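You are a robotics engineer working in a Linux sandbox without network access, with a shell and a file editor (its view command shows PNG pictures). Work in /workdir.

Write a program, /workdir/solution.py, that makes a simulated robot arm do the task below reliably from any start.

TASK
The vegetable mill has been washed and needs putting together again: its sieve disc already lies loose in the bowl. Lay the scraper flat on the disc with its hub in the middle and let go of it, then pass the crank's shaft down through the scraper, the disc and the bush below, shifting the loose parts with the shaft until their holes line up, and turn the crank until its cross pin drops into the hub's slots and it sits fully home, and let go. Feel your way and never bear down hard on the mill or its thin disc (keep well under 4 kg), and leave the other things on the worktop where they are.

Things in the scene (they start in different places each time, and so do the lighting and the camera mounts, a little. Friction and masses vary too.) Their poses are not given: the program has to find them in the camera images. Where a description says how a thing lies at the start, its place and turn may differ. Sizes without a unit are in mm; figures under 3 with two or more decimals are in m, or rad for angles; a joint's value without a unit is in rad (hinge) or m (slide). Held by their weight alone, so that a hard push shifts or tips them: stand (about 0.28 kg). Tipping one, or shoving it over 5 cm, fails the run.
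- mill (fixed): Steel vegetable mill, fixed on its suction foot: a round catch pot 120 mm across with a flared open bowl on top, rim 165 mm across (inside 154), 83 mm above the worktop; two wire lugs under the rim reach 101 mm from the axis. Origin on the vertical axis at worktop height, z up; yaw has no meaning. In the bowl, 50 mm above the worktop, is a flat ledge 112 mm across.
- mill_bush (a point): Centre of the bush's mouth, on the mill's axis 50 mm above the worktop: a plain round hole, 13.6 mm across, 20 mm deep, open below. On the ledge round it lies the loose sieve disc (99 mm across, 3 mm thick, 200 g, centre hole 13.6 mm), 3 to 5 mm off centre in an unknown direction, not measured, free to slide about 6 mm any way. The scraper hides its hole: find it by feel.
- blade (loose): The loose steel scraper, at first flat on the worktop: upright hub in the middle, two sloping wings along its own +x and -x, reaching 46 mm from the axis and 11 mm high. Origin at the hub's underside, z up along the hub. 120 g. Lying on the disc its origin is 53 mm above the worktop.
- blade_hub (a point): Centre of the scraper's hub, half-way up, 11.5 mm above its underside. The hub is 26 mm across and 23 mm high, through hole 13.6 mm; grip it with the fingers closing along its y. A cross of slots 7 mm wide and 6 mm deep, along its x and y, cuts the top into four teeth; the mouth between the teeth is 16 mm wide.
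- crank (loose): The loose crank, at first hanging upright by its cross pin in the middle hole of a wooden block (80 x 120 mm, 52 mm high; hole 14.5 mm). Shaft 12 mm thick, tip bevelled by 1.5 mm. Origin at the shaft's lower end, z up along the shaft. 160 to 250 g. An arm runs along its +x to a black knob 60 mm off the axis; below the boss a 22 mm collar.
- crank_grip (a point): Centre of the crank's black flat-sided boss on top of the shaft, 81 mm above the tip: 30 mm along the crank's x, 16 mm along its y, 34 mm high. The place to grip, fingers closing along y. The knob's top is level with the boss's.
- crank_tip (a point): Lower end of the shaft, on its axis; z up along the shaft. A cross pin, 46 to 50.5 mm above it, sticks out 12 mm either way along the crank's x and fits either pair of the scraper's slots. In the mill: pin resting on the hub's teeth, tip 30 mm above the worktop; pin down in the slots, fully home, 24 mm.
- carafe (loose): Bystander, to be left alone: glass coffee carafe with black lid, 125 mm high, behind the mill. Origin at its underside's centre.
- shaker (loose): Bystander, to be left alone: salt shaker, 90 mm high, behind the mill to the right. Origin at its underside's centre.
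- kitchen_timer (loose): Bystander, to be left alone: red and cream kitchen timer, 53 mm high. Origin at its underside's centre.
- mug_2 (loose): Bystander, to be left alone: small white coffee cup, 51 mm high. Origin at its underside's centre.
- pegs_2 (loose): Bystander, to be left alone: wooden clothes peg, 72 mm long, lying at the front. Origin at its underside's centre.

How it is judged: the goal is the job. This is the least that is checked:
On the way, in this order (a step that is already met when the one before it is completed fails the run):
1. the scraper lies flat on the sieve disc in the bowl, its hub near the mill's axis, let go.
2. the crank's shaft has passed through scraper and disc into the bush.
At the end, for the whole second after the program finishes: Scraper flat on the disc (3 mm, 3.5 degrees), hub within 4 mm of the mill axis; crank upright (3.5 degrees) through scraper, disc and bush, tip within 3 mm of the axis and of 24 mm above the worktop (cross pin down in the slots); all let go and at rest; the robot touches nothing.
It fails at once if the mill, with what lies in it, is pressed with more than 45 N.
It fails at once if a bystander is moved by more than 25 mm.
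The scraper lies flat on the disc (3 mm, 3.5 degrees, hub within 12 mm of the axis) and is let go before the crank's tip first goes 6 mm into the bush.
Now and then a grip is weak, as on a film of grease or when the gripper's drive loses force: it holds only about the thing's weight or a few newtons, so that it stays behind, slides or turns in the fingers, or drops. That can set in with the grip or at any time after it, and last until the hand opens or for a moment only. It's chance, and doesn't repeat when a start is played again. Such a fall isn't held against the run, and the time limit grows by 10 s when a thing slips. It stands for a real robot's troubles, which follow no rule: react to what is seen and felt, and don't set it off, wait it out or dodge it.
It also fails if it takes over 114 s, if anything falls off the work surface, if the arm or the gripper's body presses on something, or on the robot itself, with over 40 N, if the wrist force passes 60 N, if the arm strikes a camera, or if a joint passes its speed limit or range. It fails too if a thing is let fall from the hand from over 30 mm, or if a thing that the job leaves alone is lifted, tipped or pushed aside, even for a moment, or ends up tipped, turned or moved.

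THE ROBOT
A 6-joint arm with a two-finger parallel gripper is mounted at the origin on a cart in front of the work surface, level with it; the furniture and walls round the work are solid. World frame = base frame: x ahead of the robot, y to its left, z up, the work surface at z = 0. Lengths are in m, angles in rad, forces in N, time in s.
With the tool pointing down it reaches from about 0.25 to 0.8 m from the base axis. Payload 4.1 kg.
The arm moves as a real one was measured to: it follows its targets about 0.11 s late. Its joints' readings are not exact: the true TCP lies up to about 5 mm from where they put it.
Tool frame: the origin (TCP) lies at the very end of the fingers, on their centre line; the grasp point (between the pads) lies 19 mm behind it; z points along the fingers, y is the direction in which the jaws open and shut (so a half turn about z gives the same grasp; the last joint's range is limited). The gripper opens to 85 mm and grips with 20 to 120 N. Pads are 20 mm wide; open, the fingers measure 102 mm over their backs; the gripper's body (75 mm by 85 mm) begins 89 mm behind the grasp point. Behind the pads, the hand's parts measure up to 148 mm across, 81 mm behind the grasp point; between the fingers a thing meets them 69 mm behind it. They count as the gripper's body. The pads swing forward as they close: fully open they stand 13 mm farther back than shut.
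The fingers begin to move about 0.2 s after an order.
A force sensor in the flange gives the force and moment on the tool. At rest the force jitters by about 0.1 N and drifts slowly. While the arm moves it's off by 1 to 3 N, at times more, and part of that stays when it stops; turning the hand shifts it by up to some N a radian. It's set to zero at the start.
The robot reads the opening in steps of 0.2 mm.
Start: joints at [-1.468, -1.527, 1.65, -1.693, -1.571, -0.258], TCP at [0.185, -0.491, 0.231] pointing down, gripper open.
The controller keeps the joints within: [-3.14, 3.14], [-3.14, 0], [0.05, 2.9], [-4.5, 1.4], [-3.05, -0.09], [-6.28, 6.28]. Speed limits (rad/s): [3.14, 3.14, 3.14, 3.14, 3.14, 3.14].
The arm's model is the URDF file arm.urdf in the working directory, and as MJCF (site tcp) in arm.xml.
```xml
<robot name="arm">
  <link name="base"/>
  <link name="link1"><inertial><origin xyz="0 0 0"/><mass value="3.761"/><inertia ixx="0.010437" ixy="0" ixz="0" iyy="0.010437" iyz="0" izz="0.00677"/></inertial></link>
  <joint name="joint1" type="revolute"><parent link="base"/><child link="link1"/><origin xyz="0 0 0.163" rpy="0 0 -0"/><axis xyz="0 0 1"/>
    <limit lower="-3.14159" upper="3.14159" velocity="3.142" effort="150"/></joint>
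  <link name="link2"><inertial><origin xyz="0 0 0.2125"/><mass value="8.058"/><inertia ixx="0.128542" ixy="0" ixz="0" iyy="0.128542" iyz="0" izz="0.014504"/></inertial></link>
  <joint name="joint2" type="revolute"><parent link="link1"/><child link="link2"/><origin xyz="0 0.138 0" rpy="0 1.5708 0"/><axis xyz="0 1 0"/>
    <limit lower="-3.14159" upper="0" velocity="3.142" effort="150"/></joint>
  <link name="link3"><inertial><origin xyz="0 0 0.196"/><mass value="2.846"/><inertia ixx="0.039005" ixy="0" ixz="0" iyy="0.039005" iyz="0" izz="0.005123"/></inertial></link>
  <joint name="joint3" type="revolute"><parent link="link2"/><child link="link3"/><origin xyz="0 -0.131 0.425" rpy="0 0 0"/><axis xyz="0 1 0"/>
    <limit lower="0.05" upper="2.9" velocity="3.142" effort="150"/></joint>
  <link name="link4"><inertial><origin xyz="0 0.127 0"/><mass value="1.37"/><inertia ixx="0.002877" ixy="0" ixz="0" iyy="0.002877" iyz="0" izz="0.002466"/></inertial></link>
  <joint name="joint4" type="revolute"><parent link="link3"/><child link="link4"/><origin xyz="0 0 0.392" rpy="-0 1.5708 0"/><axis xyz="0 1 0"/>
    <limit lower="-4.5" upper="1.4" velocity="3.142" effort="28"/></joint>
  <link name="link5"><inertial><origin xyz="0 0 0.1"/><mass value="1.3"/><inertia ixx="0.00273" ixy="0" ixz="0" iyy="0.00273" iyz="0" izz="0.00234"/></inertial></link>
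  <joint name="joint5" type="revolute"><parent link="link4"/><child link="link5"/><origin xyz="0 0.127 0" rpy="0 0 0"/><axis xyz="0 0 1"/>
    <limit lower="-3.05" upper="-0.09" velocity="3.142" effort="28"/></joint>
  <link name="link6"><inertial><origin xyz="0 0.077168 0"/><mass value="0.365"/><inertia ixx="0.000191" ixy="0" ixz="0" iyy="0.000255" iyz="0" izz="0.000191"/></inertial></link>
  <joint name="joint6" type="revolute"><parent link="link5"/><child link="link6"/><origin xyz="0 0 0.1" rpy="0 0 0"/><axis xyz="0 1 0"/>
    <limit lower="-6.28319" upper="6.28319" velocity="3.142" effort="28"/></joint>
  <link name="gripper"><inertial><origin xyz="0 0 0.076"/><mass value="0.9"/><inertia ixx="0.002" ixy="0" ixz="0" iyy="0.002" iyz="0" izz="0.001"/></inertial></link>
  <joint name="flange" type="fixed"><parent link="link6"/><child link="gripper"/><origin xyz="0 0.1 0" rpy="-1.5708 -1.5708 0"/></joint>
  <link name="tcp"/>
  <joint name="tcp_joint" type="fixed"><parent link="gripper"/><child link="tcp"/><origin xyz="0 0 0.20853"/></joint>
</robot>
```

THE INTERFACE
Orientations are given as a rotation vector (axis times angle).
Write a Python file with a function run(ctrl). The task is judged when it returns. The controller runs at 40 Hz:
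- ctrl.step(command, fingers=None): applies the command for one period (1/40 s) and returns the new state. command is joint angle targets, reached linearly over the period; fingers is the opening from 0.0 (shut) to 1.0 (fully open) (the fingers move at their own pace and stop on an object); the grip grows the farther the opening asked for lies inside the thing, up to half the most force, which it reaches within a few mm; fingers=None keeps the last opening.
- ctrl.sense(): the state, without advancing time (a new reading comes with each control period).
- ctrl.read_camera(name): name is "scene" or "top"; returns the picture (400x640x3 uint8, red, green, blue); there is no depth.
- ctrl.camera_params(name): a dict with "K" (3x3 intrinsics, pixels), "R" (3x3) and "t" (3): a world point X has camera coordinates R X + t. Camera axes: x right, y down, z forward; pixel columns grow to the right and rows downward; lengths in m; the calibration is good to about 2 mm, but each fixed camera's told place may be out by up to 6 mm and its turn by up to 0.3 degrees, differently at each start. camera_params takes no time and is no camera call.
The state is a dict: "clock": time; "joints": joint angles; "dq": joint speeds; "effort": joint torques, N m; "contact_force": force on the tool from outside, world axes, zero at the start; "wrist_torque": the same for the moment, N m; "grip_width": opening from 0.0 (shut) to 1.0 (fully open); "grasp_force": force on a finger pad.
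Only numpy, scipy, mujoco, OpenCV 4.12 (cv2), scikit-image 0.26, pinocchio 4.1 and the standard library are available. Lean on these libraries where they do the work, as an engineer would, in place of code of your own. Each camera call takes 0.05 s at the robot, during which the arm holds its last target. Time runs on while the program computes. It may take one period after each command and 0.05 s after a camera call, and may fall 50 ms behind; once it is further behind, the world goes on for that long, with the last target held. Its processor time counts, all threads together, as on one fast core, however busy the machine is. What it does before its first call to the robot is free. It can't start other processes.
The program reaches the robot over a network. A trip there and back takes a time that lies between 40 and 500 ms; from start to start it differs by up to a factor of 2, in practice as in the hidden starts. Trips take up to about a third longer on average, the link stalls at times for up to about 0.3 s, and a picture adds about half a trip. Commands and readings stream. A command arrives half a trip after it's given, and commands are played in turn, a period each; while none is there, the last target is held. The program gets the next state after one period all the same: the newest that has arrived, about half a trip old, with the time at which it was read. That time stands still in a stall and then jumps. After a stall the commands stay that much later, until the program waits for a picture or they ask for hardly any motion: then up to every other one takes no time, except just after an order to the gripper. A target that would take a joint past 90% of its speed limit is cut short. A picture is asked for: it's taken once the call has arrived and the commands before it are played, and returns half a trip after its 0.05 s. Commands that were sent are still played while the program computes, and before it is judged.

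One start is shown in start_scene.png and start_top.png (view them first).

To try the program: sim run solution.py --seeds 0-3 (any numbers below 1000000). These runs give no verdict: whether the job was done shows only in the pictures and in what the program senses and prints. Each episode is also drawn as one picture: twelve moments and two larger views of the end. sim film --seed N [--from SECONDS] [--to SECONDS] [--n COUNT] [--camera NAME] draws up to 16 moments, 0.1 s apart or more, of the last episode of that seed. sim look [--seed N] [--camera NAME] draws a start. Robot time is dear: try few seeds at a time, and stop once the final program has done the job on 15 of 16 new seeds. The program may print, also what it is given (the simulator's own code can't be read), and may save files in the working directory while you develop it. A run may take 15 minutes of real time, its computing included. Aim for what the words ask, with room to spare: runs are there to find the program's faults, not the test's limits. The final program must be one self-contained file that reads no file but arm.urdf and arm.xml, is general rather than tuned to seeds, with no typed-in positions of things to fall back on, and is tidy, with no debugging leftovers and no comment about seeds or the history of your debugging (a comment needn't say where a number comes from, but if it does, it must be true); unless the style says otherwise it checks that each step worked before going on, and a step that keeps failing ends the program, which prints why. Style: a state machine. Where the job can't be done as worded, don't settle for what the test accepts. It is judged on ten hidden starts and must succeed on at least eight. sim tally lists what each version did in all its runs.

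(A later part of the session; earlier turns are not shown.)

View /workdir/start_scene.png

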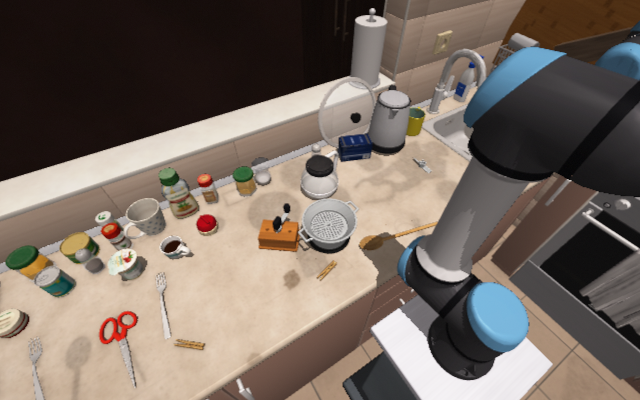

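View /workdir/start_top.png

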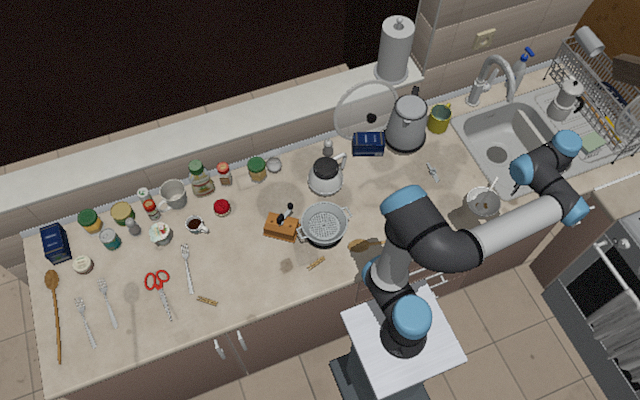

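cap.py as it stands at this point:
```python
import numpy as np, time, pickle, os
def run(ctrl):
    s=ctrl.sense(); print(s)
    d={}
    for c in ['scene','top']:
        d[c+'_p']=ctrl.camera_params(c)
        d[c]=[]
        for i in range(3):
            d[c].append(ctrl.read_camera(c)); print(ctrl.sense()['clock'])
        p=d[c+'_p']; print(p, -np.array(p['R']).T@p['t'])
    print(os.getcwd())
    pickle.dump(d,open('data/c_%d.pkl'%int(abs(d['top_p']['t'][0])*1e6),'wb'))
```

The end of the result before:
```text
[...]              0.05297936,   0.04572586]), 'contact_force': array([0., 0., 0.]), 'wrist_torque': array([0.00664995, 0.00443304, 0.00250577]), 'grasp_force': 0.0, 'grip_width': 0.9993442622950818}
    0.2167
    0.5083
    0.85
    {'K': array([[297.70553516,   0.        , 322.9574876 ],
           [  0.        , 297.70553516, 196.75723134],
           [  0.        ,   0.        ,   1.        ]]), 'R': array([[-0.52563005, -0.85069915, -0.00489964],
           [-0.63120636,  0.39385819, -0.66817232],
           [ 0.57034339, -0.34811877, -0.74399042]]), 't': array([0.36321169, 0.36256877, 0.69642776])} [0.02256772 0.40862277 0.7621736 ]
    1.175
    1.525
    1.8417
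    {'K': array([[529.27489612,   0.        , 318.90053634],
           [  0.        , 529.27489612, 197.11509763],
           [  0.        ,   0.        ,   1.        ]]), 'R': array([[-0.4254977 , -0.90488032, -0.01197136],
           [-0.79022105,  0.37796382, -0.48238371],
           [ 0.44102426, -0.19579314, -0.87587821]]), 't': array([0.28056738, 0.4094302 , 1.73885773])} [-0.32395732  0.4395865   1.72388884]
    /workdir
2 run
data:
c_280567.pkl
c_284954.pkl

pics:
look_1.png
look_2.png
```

```bash
cd /workdir; for s in 0 3 4 5 6 7; do sim look --seed $s; done; python -c "
import cv2,numpy as np
I=[cv2.imread('pics/look_%d.png'%s) for s in range(8)];print(I[0].shape)
cv2.imwrite('z.png',np.vstack([np.hstack(I[i:i+2]) for i in range(0,8,2)]))"
```

View /workdir/z.png

```text
picture: /workdir/pics/look_3.png
picture: /workdir/pics/look_4.png
picture: /workdir/pics/look_5.png
picture: /workdir/pics/look_6.png
picture: /workdir/pics/look_7.png
picture: /workdir/pics/look_8.png
[ WARN:0@0.023] global loadsave.cpp:275 findDecoder imread_('pics/look_0.png'): can't open/read file: check file path/integrity
Traceback (most recent call last):
  File "<string>", line 3, in <module>
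    I=[cv2.imread('pics/look_%d.png'%s) for s in range(8)];print(I[0].shape)
                                                                 ^^^^^^^^^^
AttributeError: 'NoneType' object has no attribute 'shape'
```

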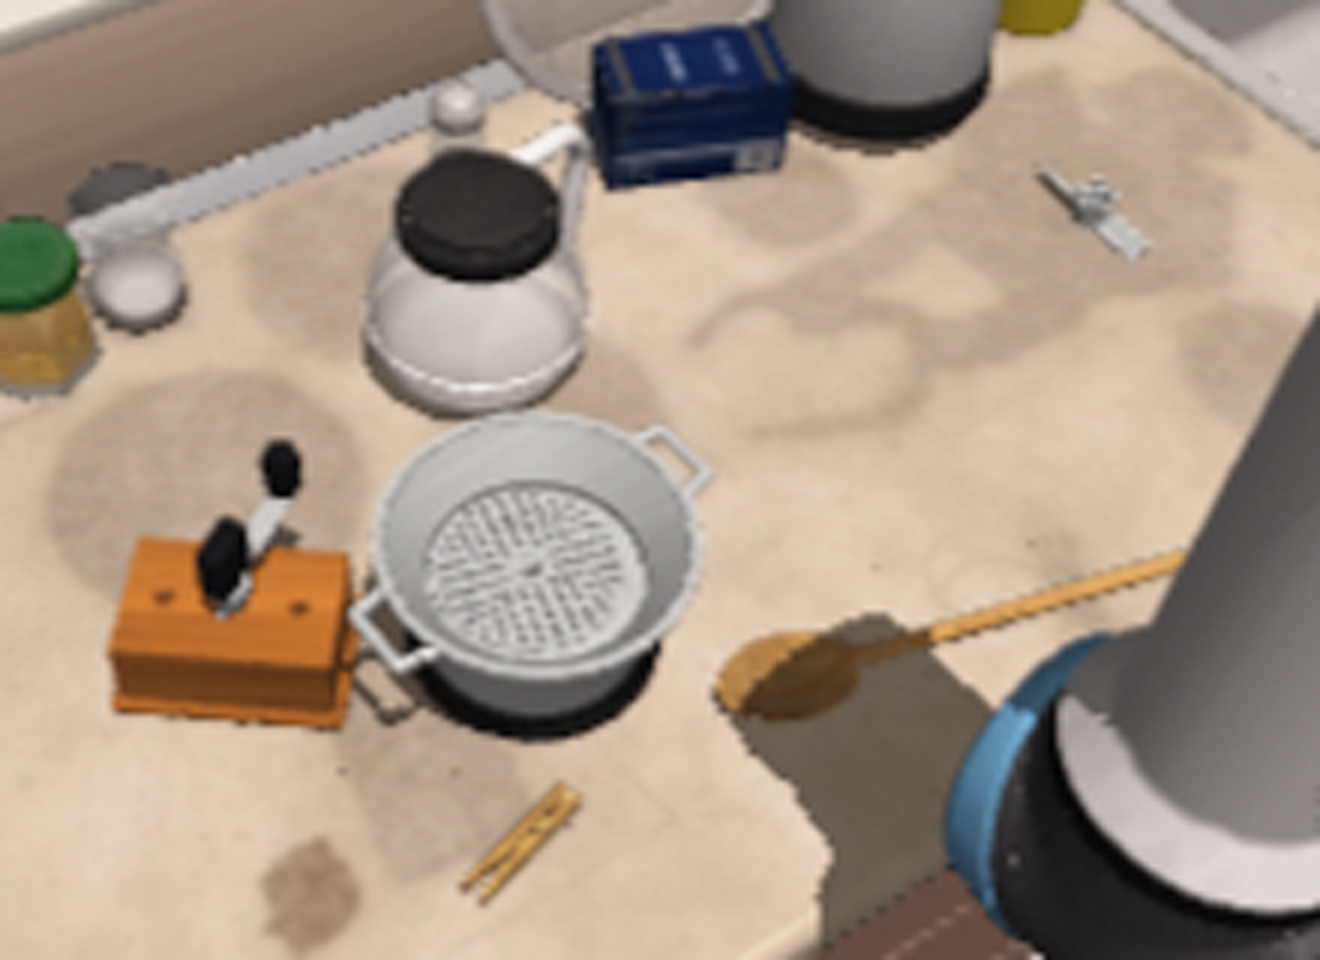

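```bash
cd /workdir; ls run run/*; python -c "
import cv2,numpy as np
I=[cv2.imread('pics/look_%d.png'%s) for s in range(1,9)];print(I[0].shape)
cv2.imwrite('z.png',np.vstack([np.hstack(I[i:i+2]) for i in range(0,8,2)]))"
```

View /workdir/z.png

```text
(400, 640, 3)
ls: cannot access 'run': No such file or directory
ls: cannot access 'run/*': No such file or directory
```

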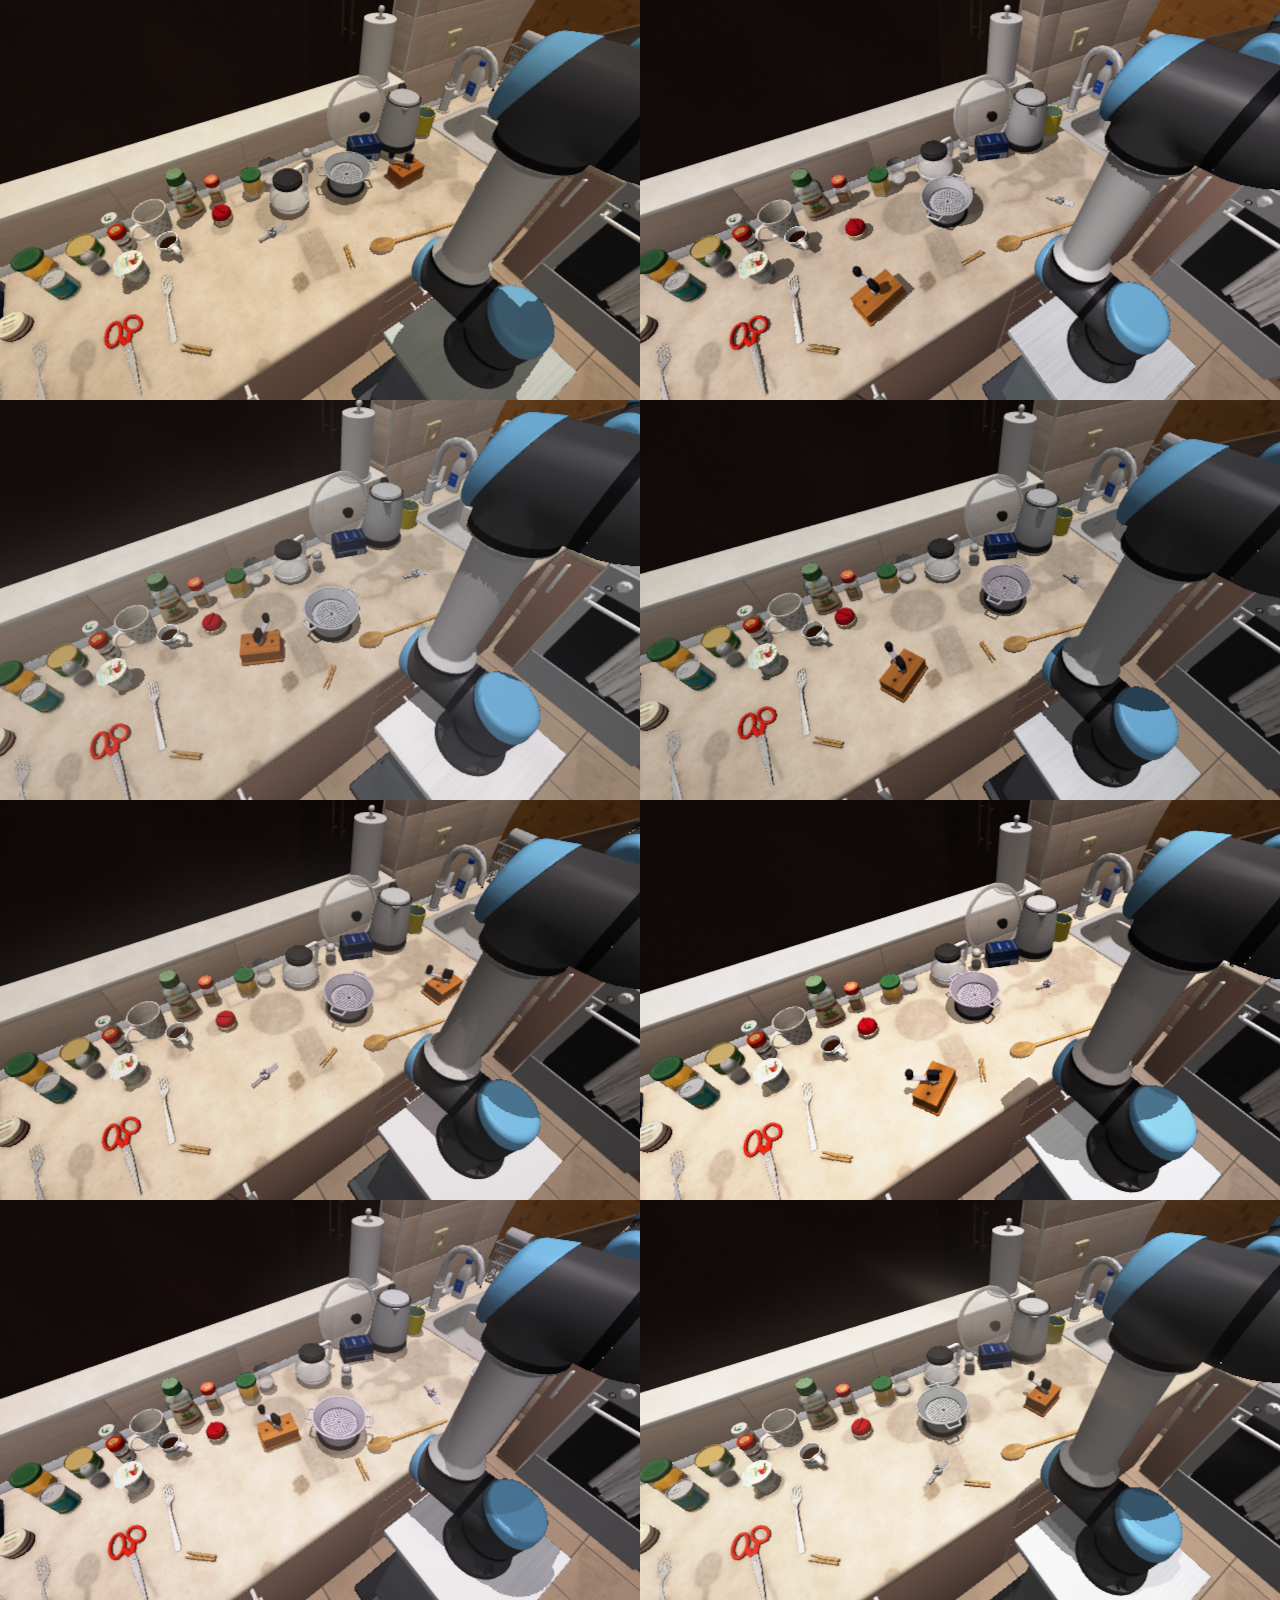

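```bash
cd /workdir; cat > cap.py <<'E'
import numpy as np, time, pickle, os
def run(ctrl):
    d={}
    for c in ['scene','top']:
        d[c+'_p']=ctrl.camera_params(c)
        d[c]=[ctrl.read_camera(c)]
    n='data/c_%d.pkl'%int(abs(d['top_p']['t'][0])*1e6)
    print(n,ctrl.sense()['clock'])
    pickle.dump(d,open(n,'wb'))
E
sim run cap.py --seeds 2-13 | grep -E "seed|data" | paste - - ; ls pics; cat > rect.py <<'E'
import numpy as np,cv2,pickle,glob
def proj(p,X):
    Y=(np.asarray(X)@p['R'].T+p['t'])@p['K'].T
    return Y[...,:2]/Y[...,2:]
def rect(im,p,z,x0=.2,x1=.8,y0=-.5,y1=.5,r=.002):
    xs=np.arange(x1,x0,-r);ys=np.arange(y1,y0,-r)
    X,Y=np.meshgrid(xs,ys,indexing='ij');uv=proj(p,np.stack([X,Y,np.full_like(X,z)],-1)).astype('f4')
    return cv2.remap(im,uv[...,0],uv[...,1],cv2.INTER_CUBIC)
if __name__=='__main__':
    F=sorted(glob.glob('data/c_*.pkl'));I=[]
    for f in F:
        d=pickle.load(open(f,'rb'))
        I.append(np.hstack([rect(d[c][0],d[c+'_p'],0) for c in ['scene','top']]))
    cv2.imwrite('z.png',np.vstack([np.hstack(I[i:i+2]) for i in range(0,14,2)])[...,::-1])
E
python rect.py
```

View /workdir/z.png

```text
seed 2: ran (1.78 s)	    data/c_284274.pkl 0.4167
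seed 3: ran (1.92 s)	    data/c_273206.pkl 0.5417
seed 4: ran (1.86 s)	    data/c_284466.pkl 0.4917
seed 5: ran (2.28 s)	    data/c_275121.pkl 0.8667
seed 6: ran (2.02 s)	    data/c_247808.pkl 0.6167
seed 7: ran (1.91 s)	    data/c_280046.pkl 0.525
seed 8: ran (1.93 s)	    data/c_280947.pkl 0.55
seed 9: ran (2.1 s)	    data/c_269239.pkl 0.6917
seed 10: ran (1.88 s)	    data/c_276926.pkl 0.4917
seed 11: ran (2.08 s)	    data/c_268474.pkl 0.6583
seed 12: ran (1.97 s)	    data/c_255107.pkl 0.5667
seed 13: ran (1.87 s)	    data/c_278867.pkl 0.4833
look_1.png
look_2.png
look_3.png
look_4.png
look_5.png
look_6.png
look_7.png
look_8.png
```

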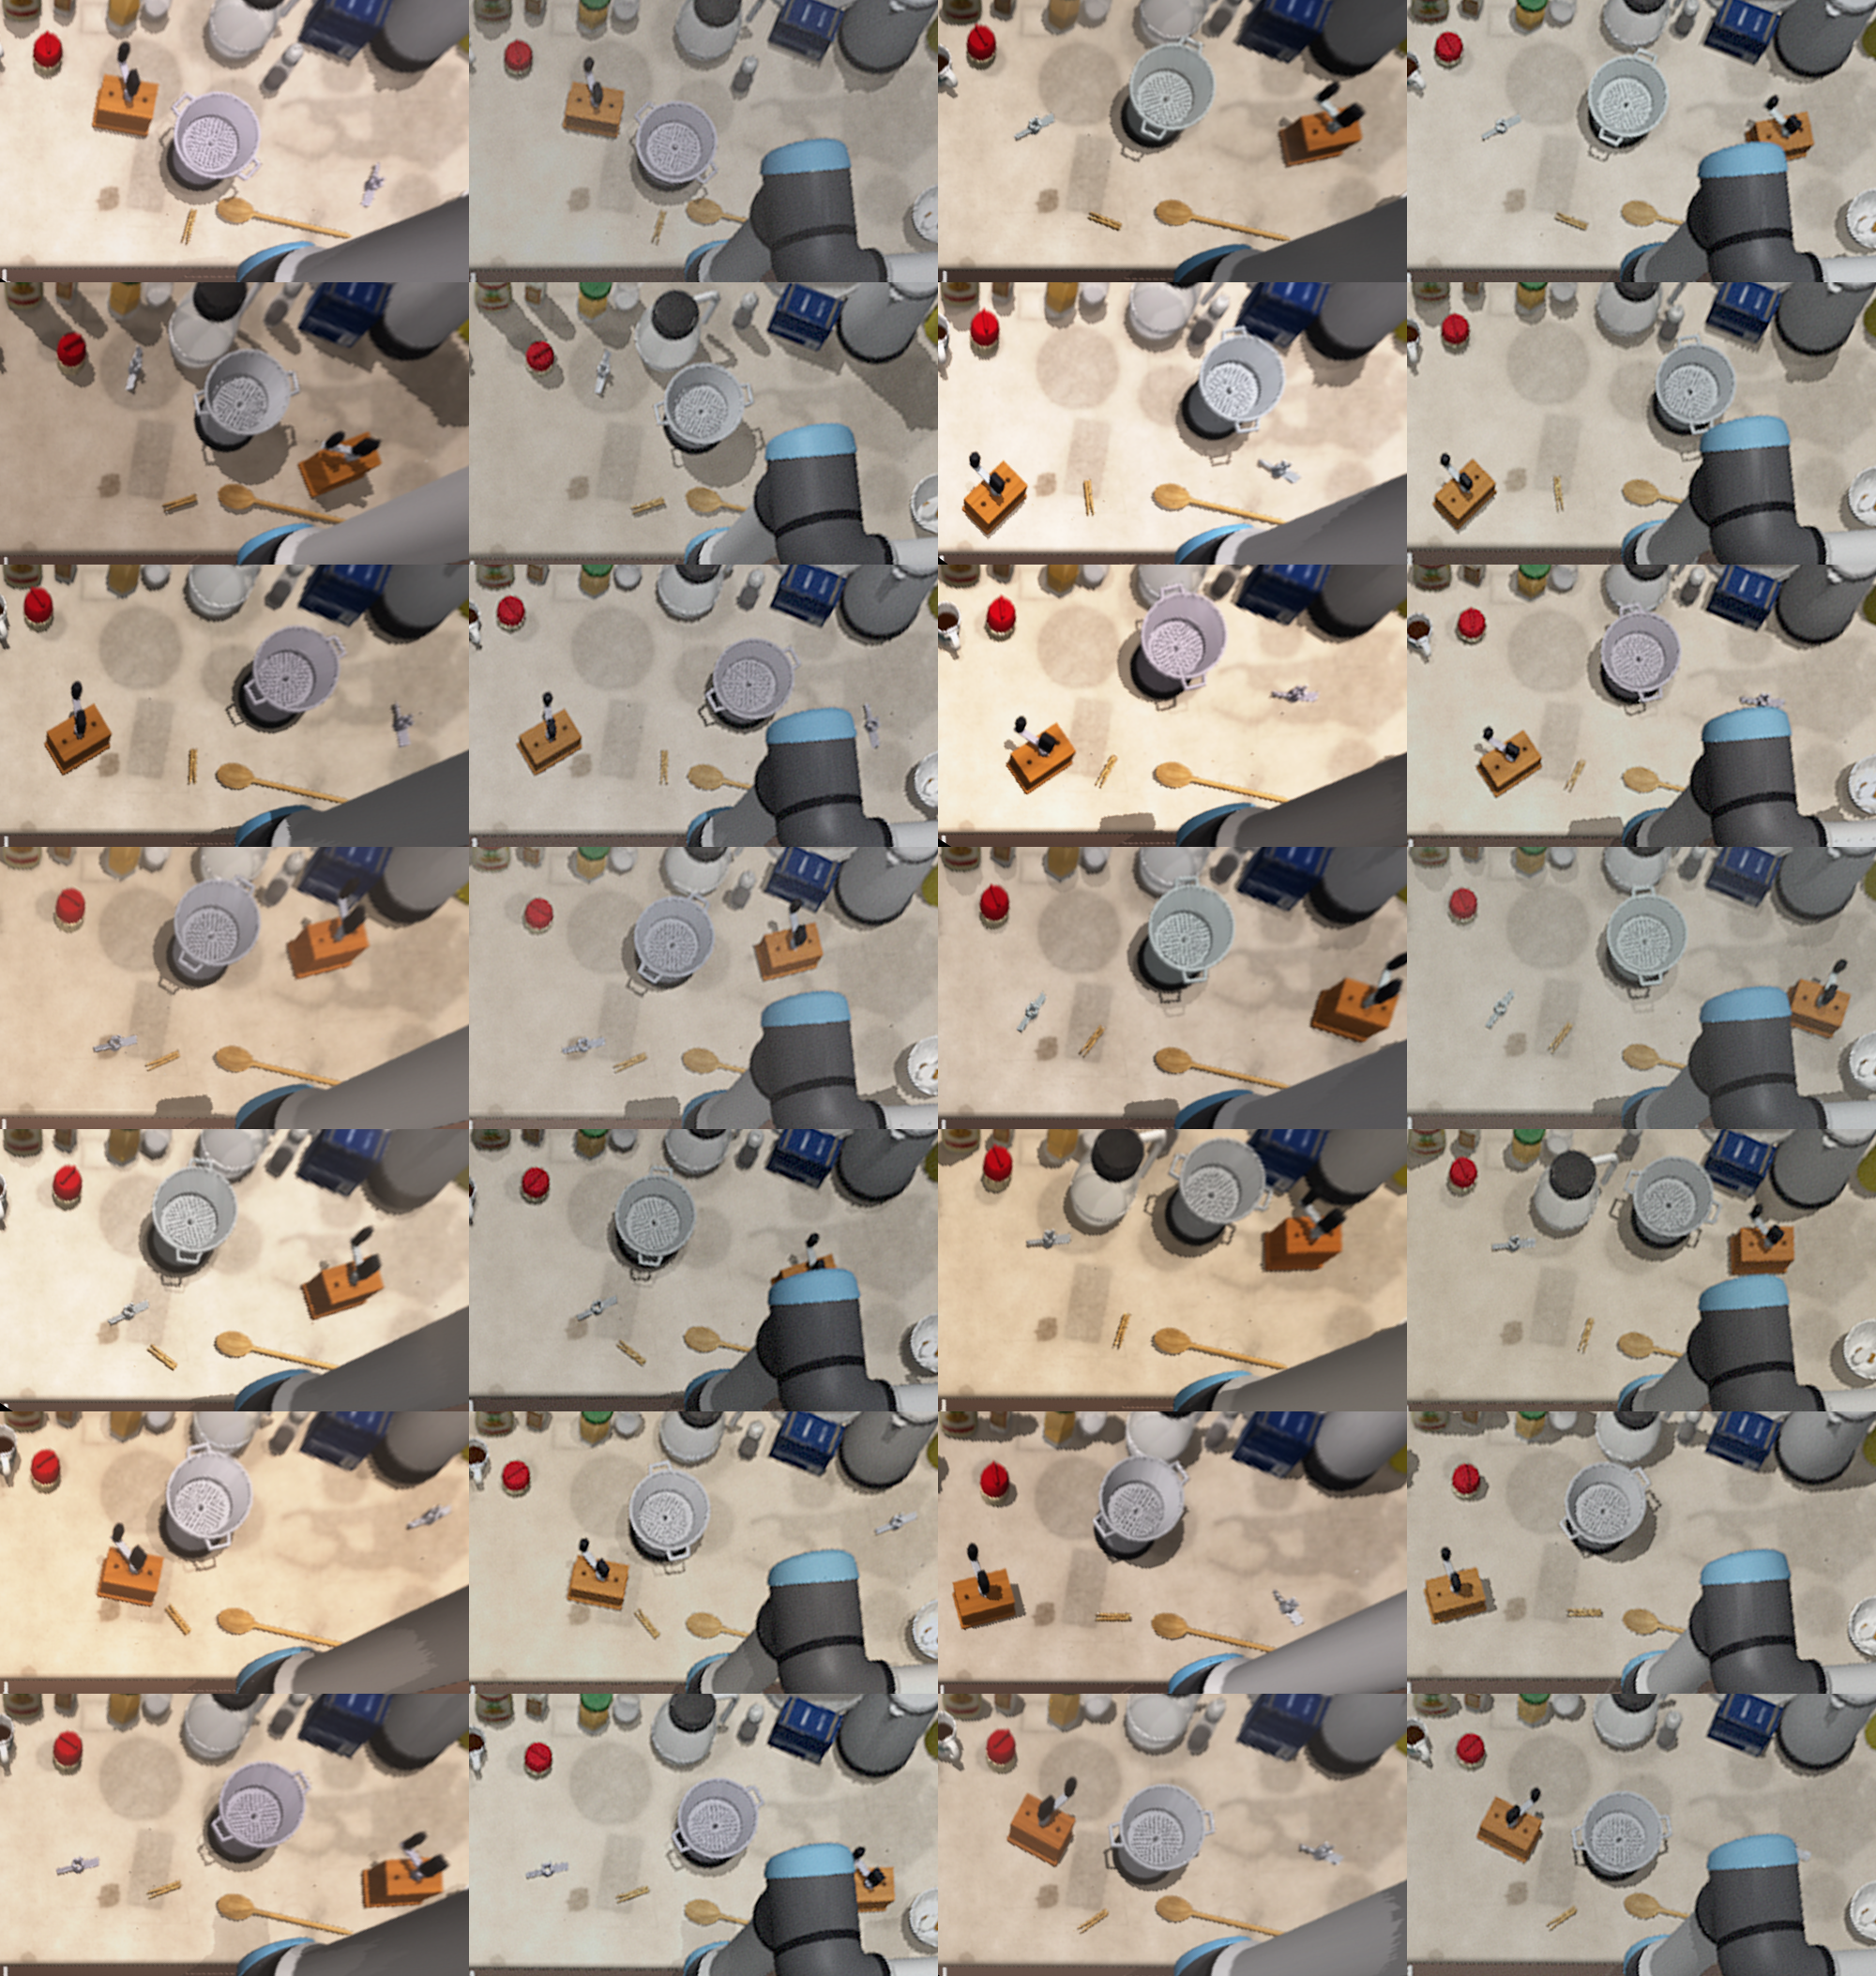

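```bash
cd /workdir; cat > t1.py <<'E'
from rect import *
F=sorted(glob.glob('data/c_*.pkl'));I=[]
for f in F:
    d=pickle.load(open(f,'rb'))
    im=rect(d['scene'][0],d['scene_p'],0.005).astype('f4')+8
    ch=np.log(im[...,2]/im[...,0])
    ch-=cv2.medianBlur(np.clip(ch*200+128,0,255).astype('u1'),41).astype('f4')/200-.64
    I.append(np.clip(128+ch*400,0,255).astype('u1'))
I.append(I[0]*0)
cv2.imwrite('z.png',np.vstack([np.hstack(I[i:i+3]) for i in range(0,15,3)]))
S=[(0,(.407,-.295)),(1,(.53,.294)),(2,(.615,.213)),(3,(.397,-.223)),(5,(.525,-.262)),(6,(.38,.256)),(7,(.447,.3)),(8,(.41,.228))]
J=[]
for i,(x,y) in S:
    d=pickle.load(open(F[i],'rb'))
    J.append(rect(d['scene'][0],d['scene_p'],0.005,x-.07,x+.07,y-.07,y+.07,.0004)[:340,:340])
cv2.imwrite('z2.png',np.vstack([np.hstack(J[:4]),np.hstack(J[4:])])[...,::-1])
E
python t1.py
```

View /workdir/z.png

View /workdir/z2.png

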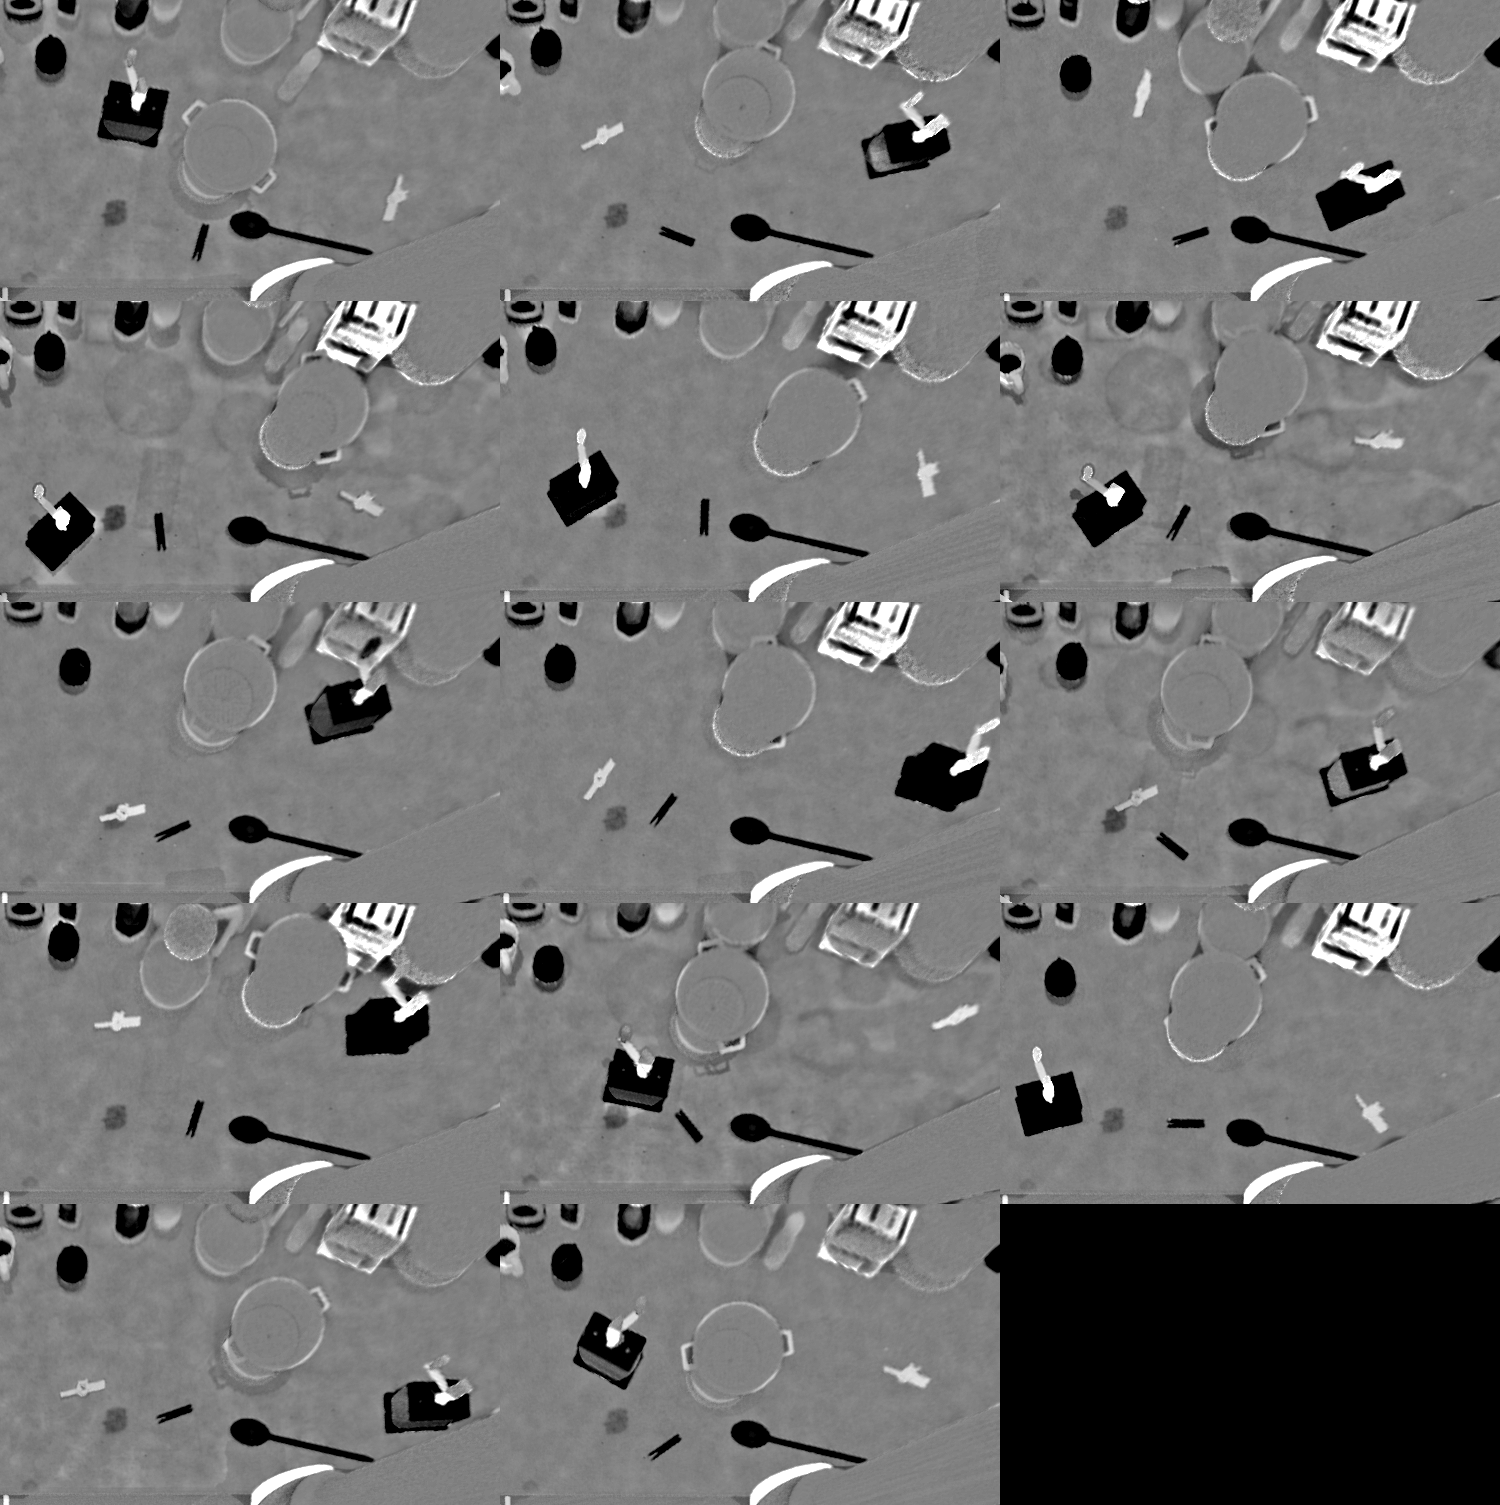

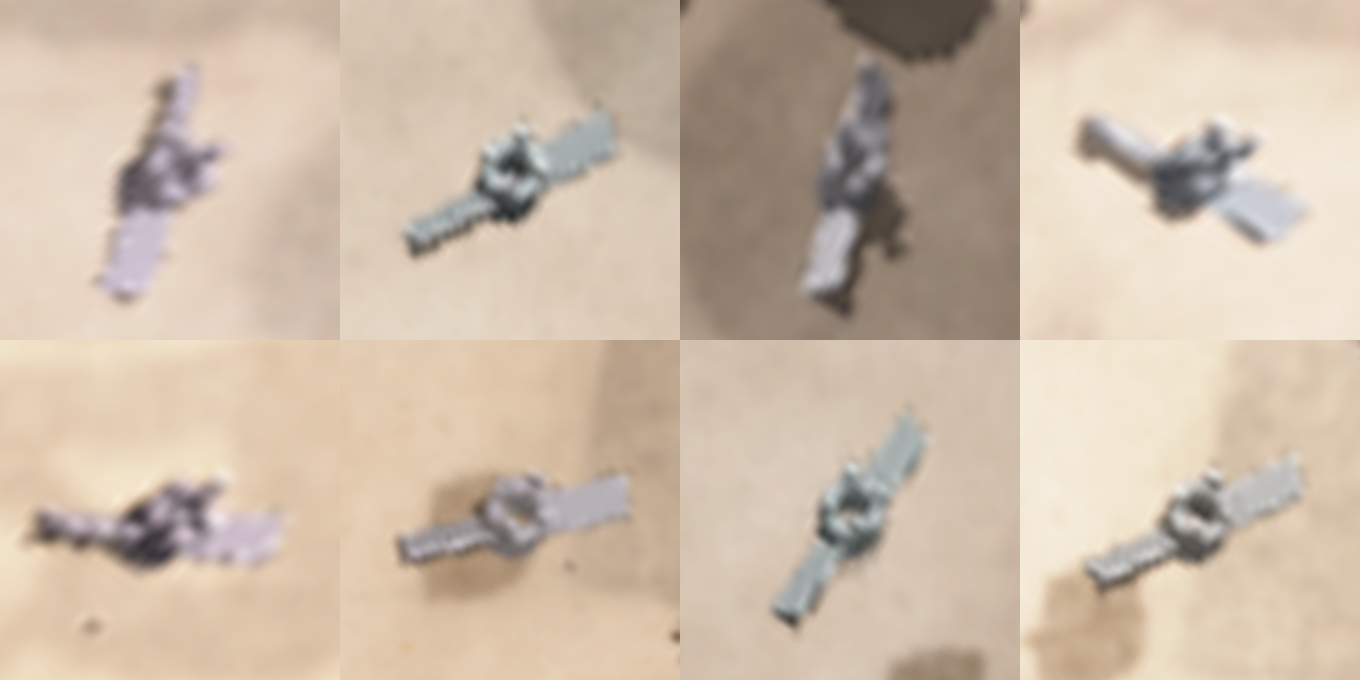

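```bash
cd /workdir; cat > t2.py <<'E'
from rect import *
F=sorted(glob.glob('data/c_*.pkl'));J=[]
for f in F:
    d=pickle.load(open(f,'rb'))
    im=d['scene'][0].astype('f4')+8
    r=rect(im,d['scene_p'],0.052,x1=.72,y0=-.45,y1=.47)
    o=((r[...,0]/r[...,2]>2.2)&(r[...,1]/r[...,0]>.36)&(r[...,1]/r[...,0]<.68)).astype('f4')
    s=cv2.GaussianBlur(o,(0,0),15);i,j=np.unravel_index(s.argmax(),s.shape)
    X=np.array([.72-i*.002,.47-j*.002,.07]);u,v=proj(d['scene_p'],X).astype(int)
    J.append(cv2.resize(d['scene'][0][v-35:v+30,u-32:u+33],None,fx=6,fy=6,interpolation=cv2.INTER_CUBIC));print(X)
J.append(J[0]*0)
cv2.imwrite('z.png',np.vstack([np.hstack(J[i:i+5]) for i in range(0,15,5)])[...,::-1])
E
python t2.py
```

View /workdir/z.png

```text
[0.536 0.254 0.07 ]
[ 0.474 -0.272  0.07 ]
[ 0.372 -0.16   0.07 ]
[0.304 0.39  0.07 ]
[0.39  0.344 0.07 ]
[0.348 0.3   0.07 ]
[ 0.54  -0.152  0.07 ]
[ 0.42 -0.32  0.07]
[ 0.43  -0.188  0.07 ]
[ 0.516 -0.216  0.07 ]
[0.41  0.238 0.07 ]
[0.366 0.406 0.07 ]
[ 0.366 -0.308  0.07 ]
[0.478 0.286 0.07 ]
```

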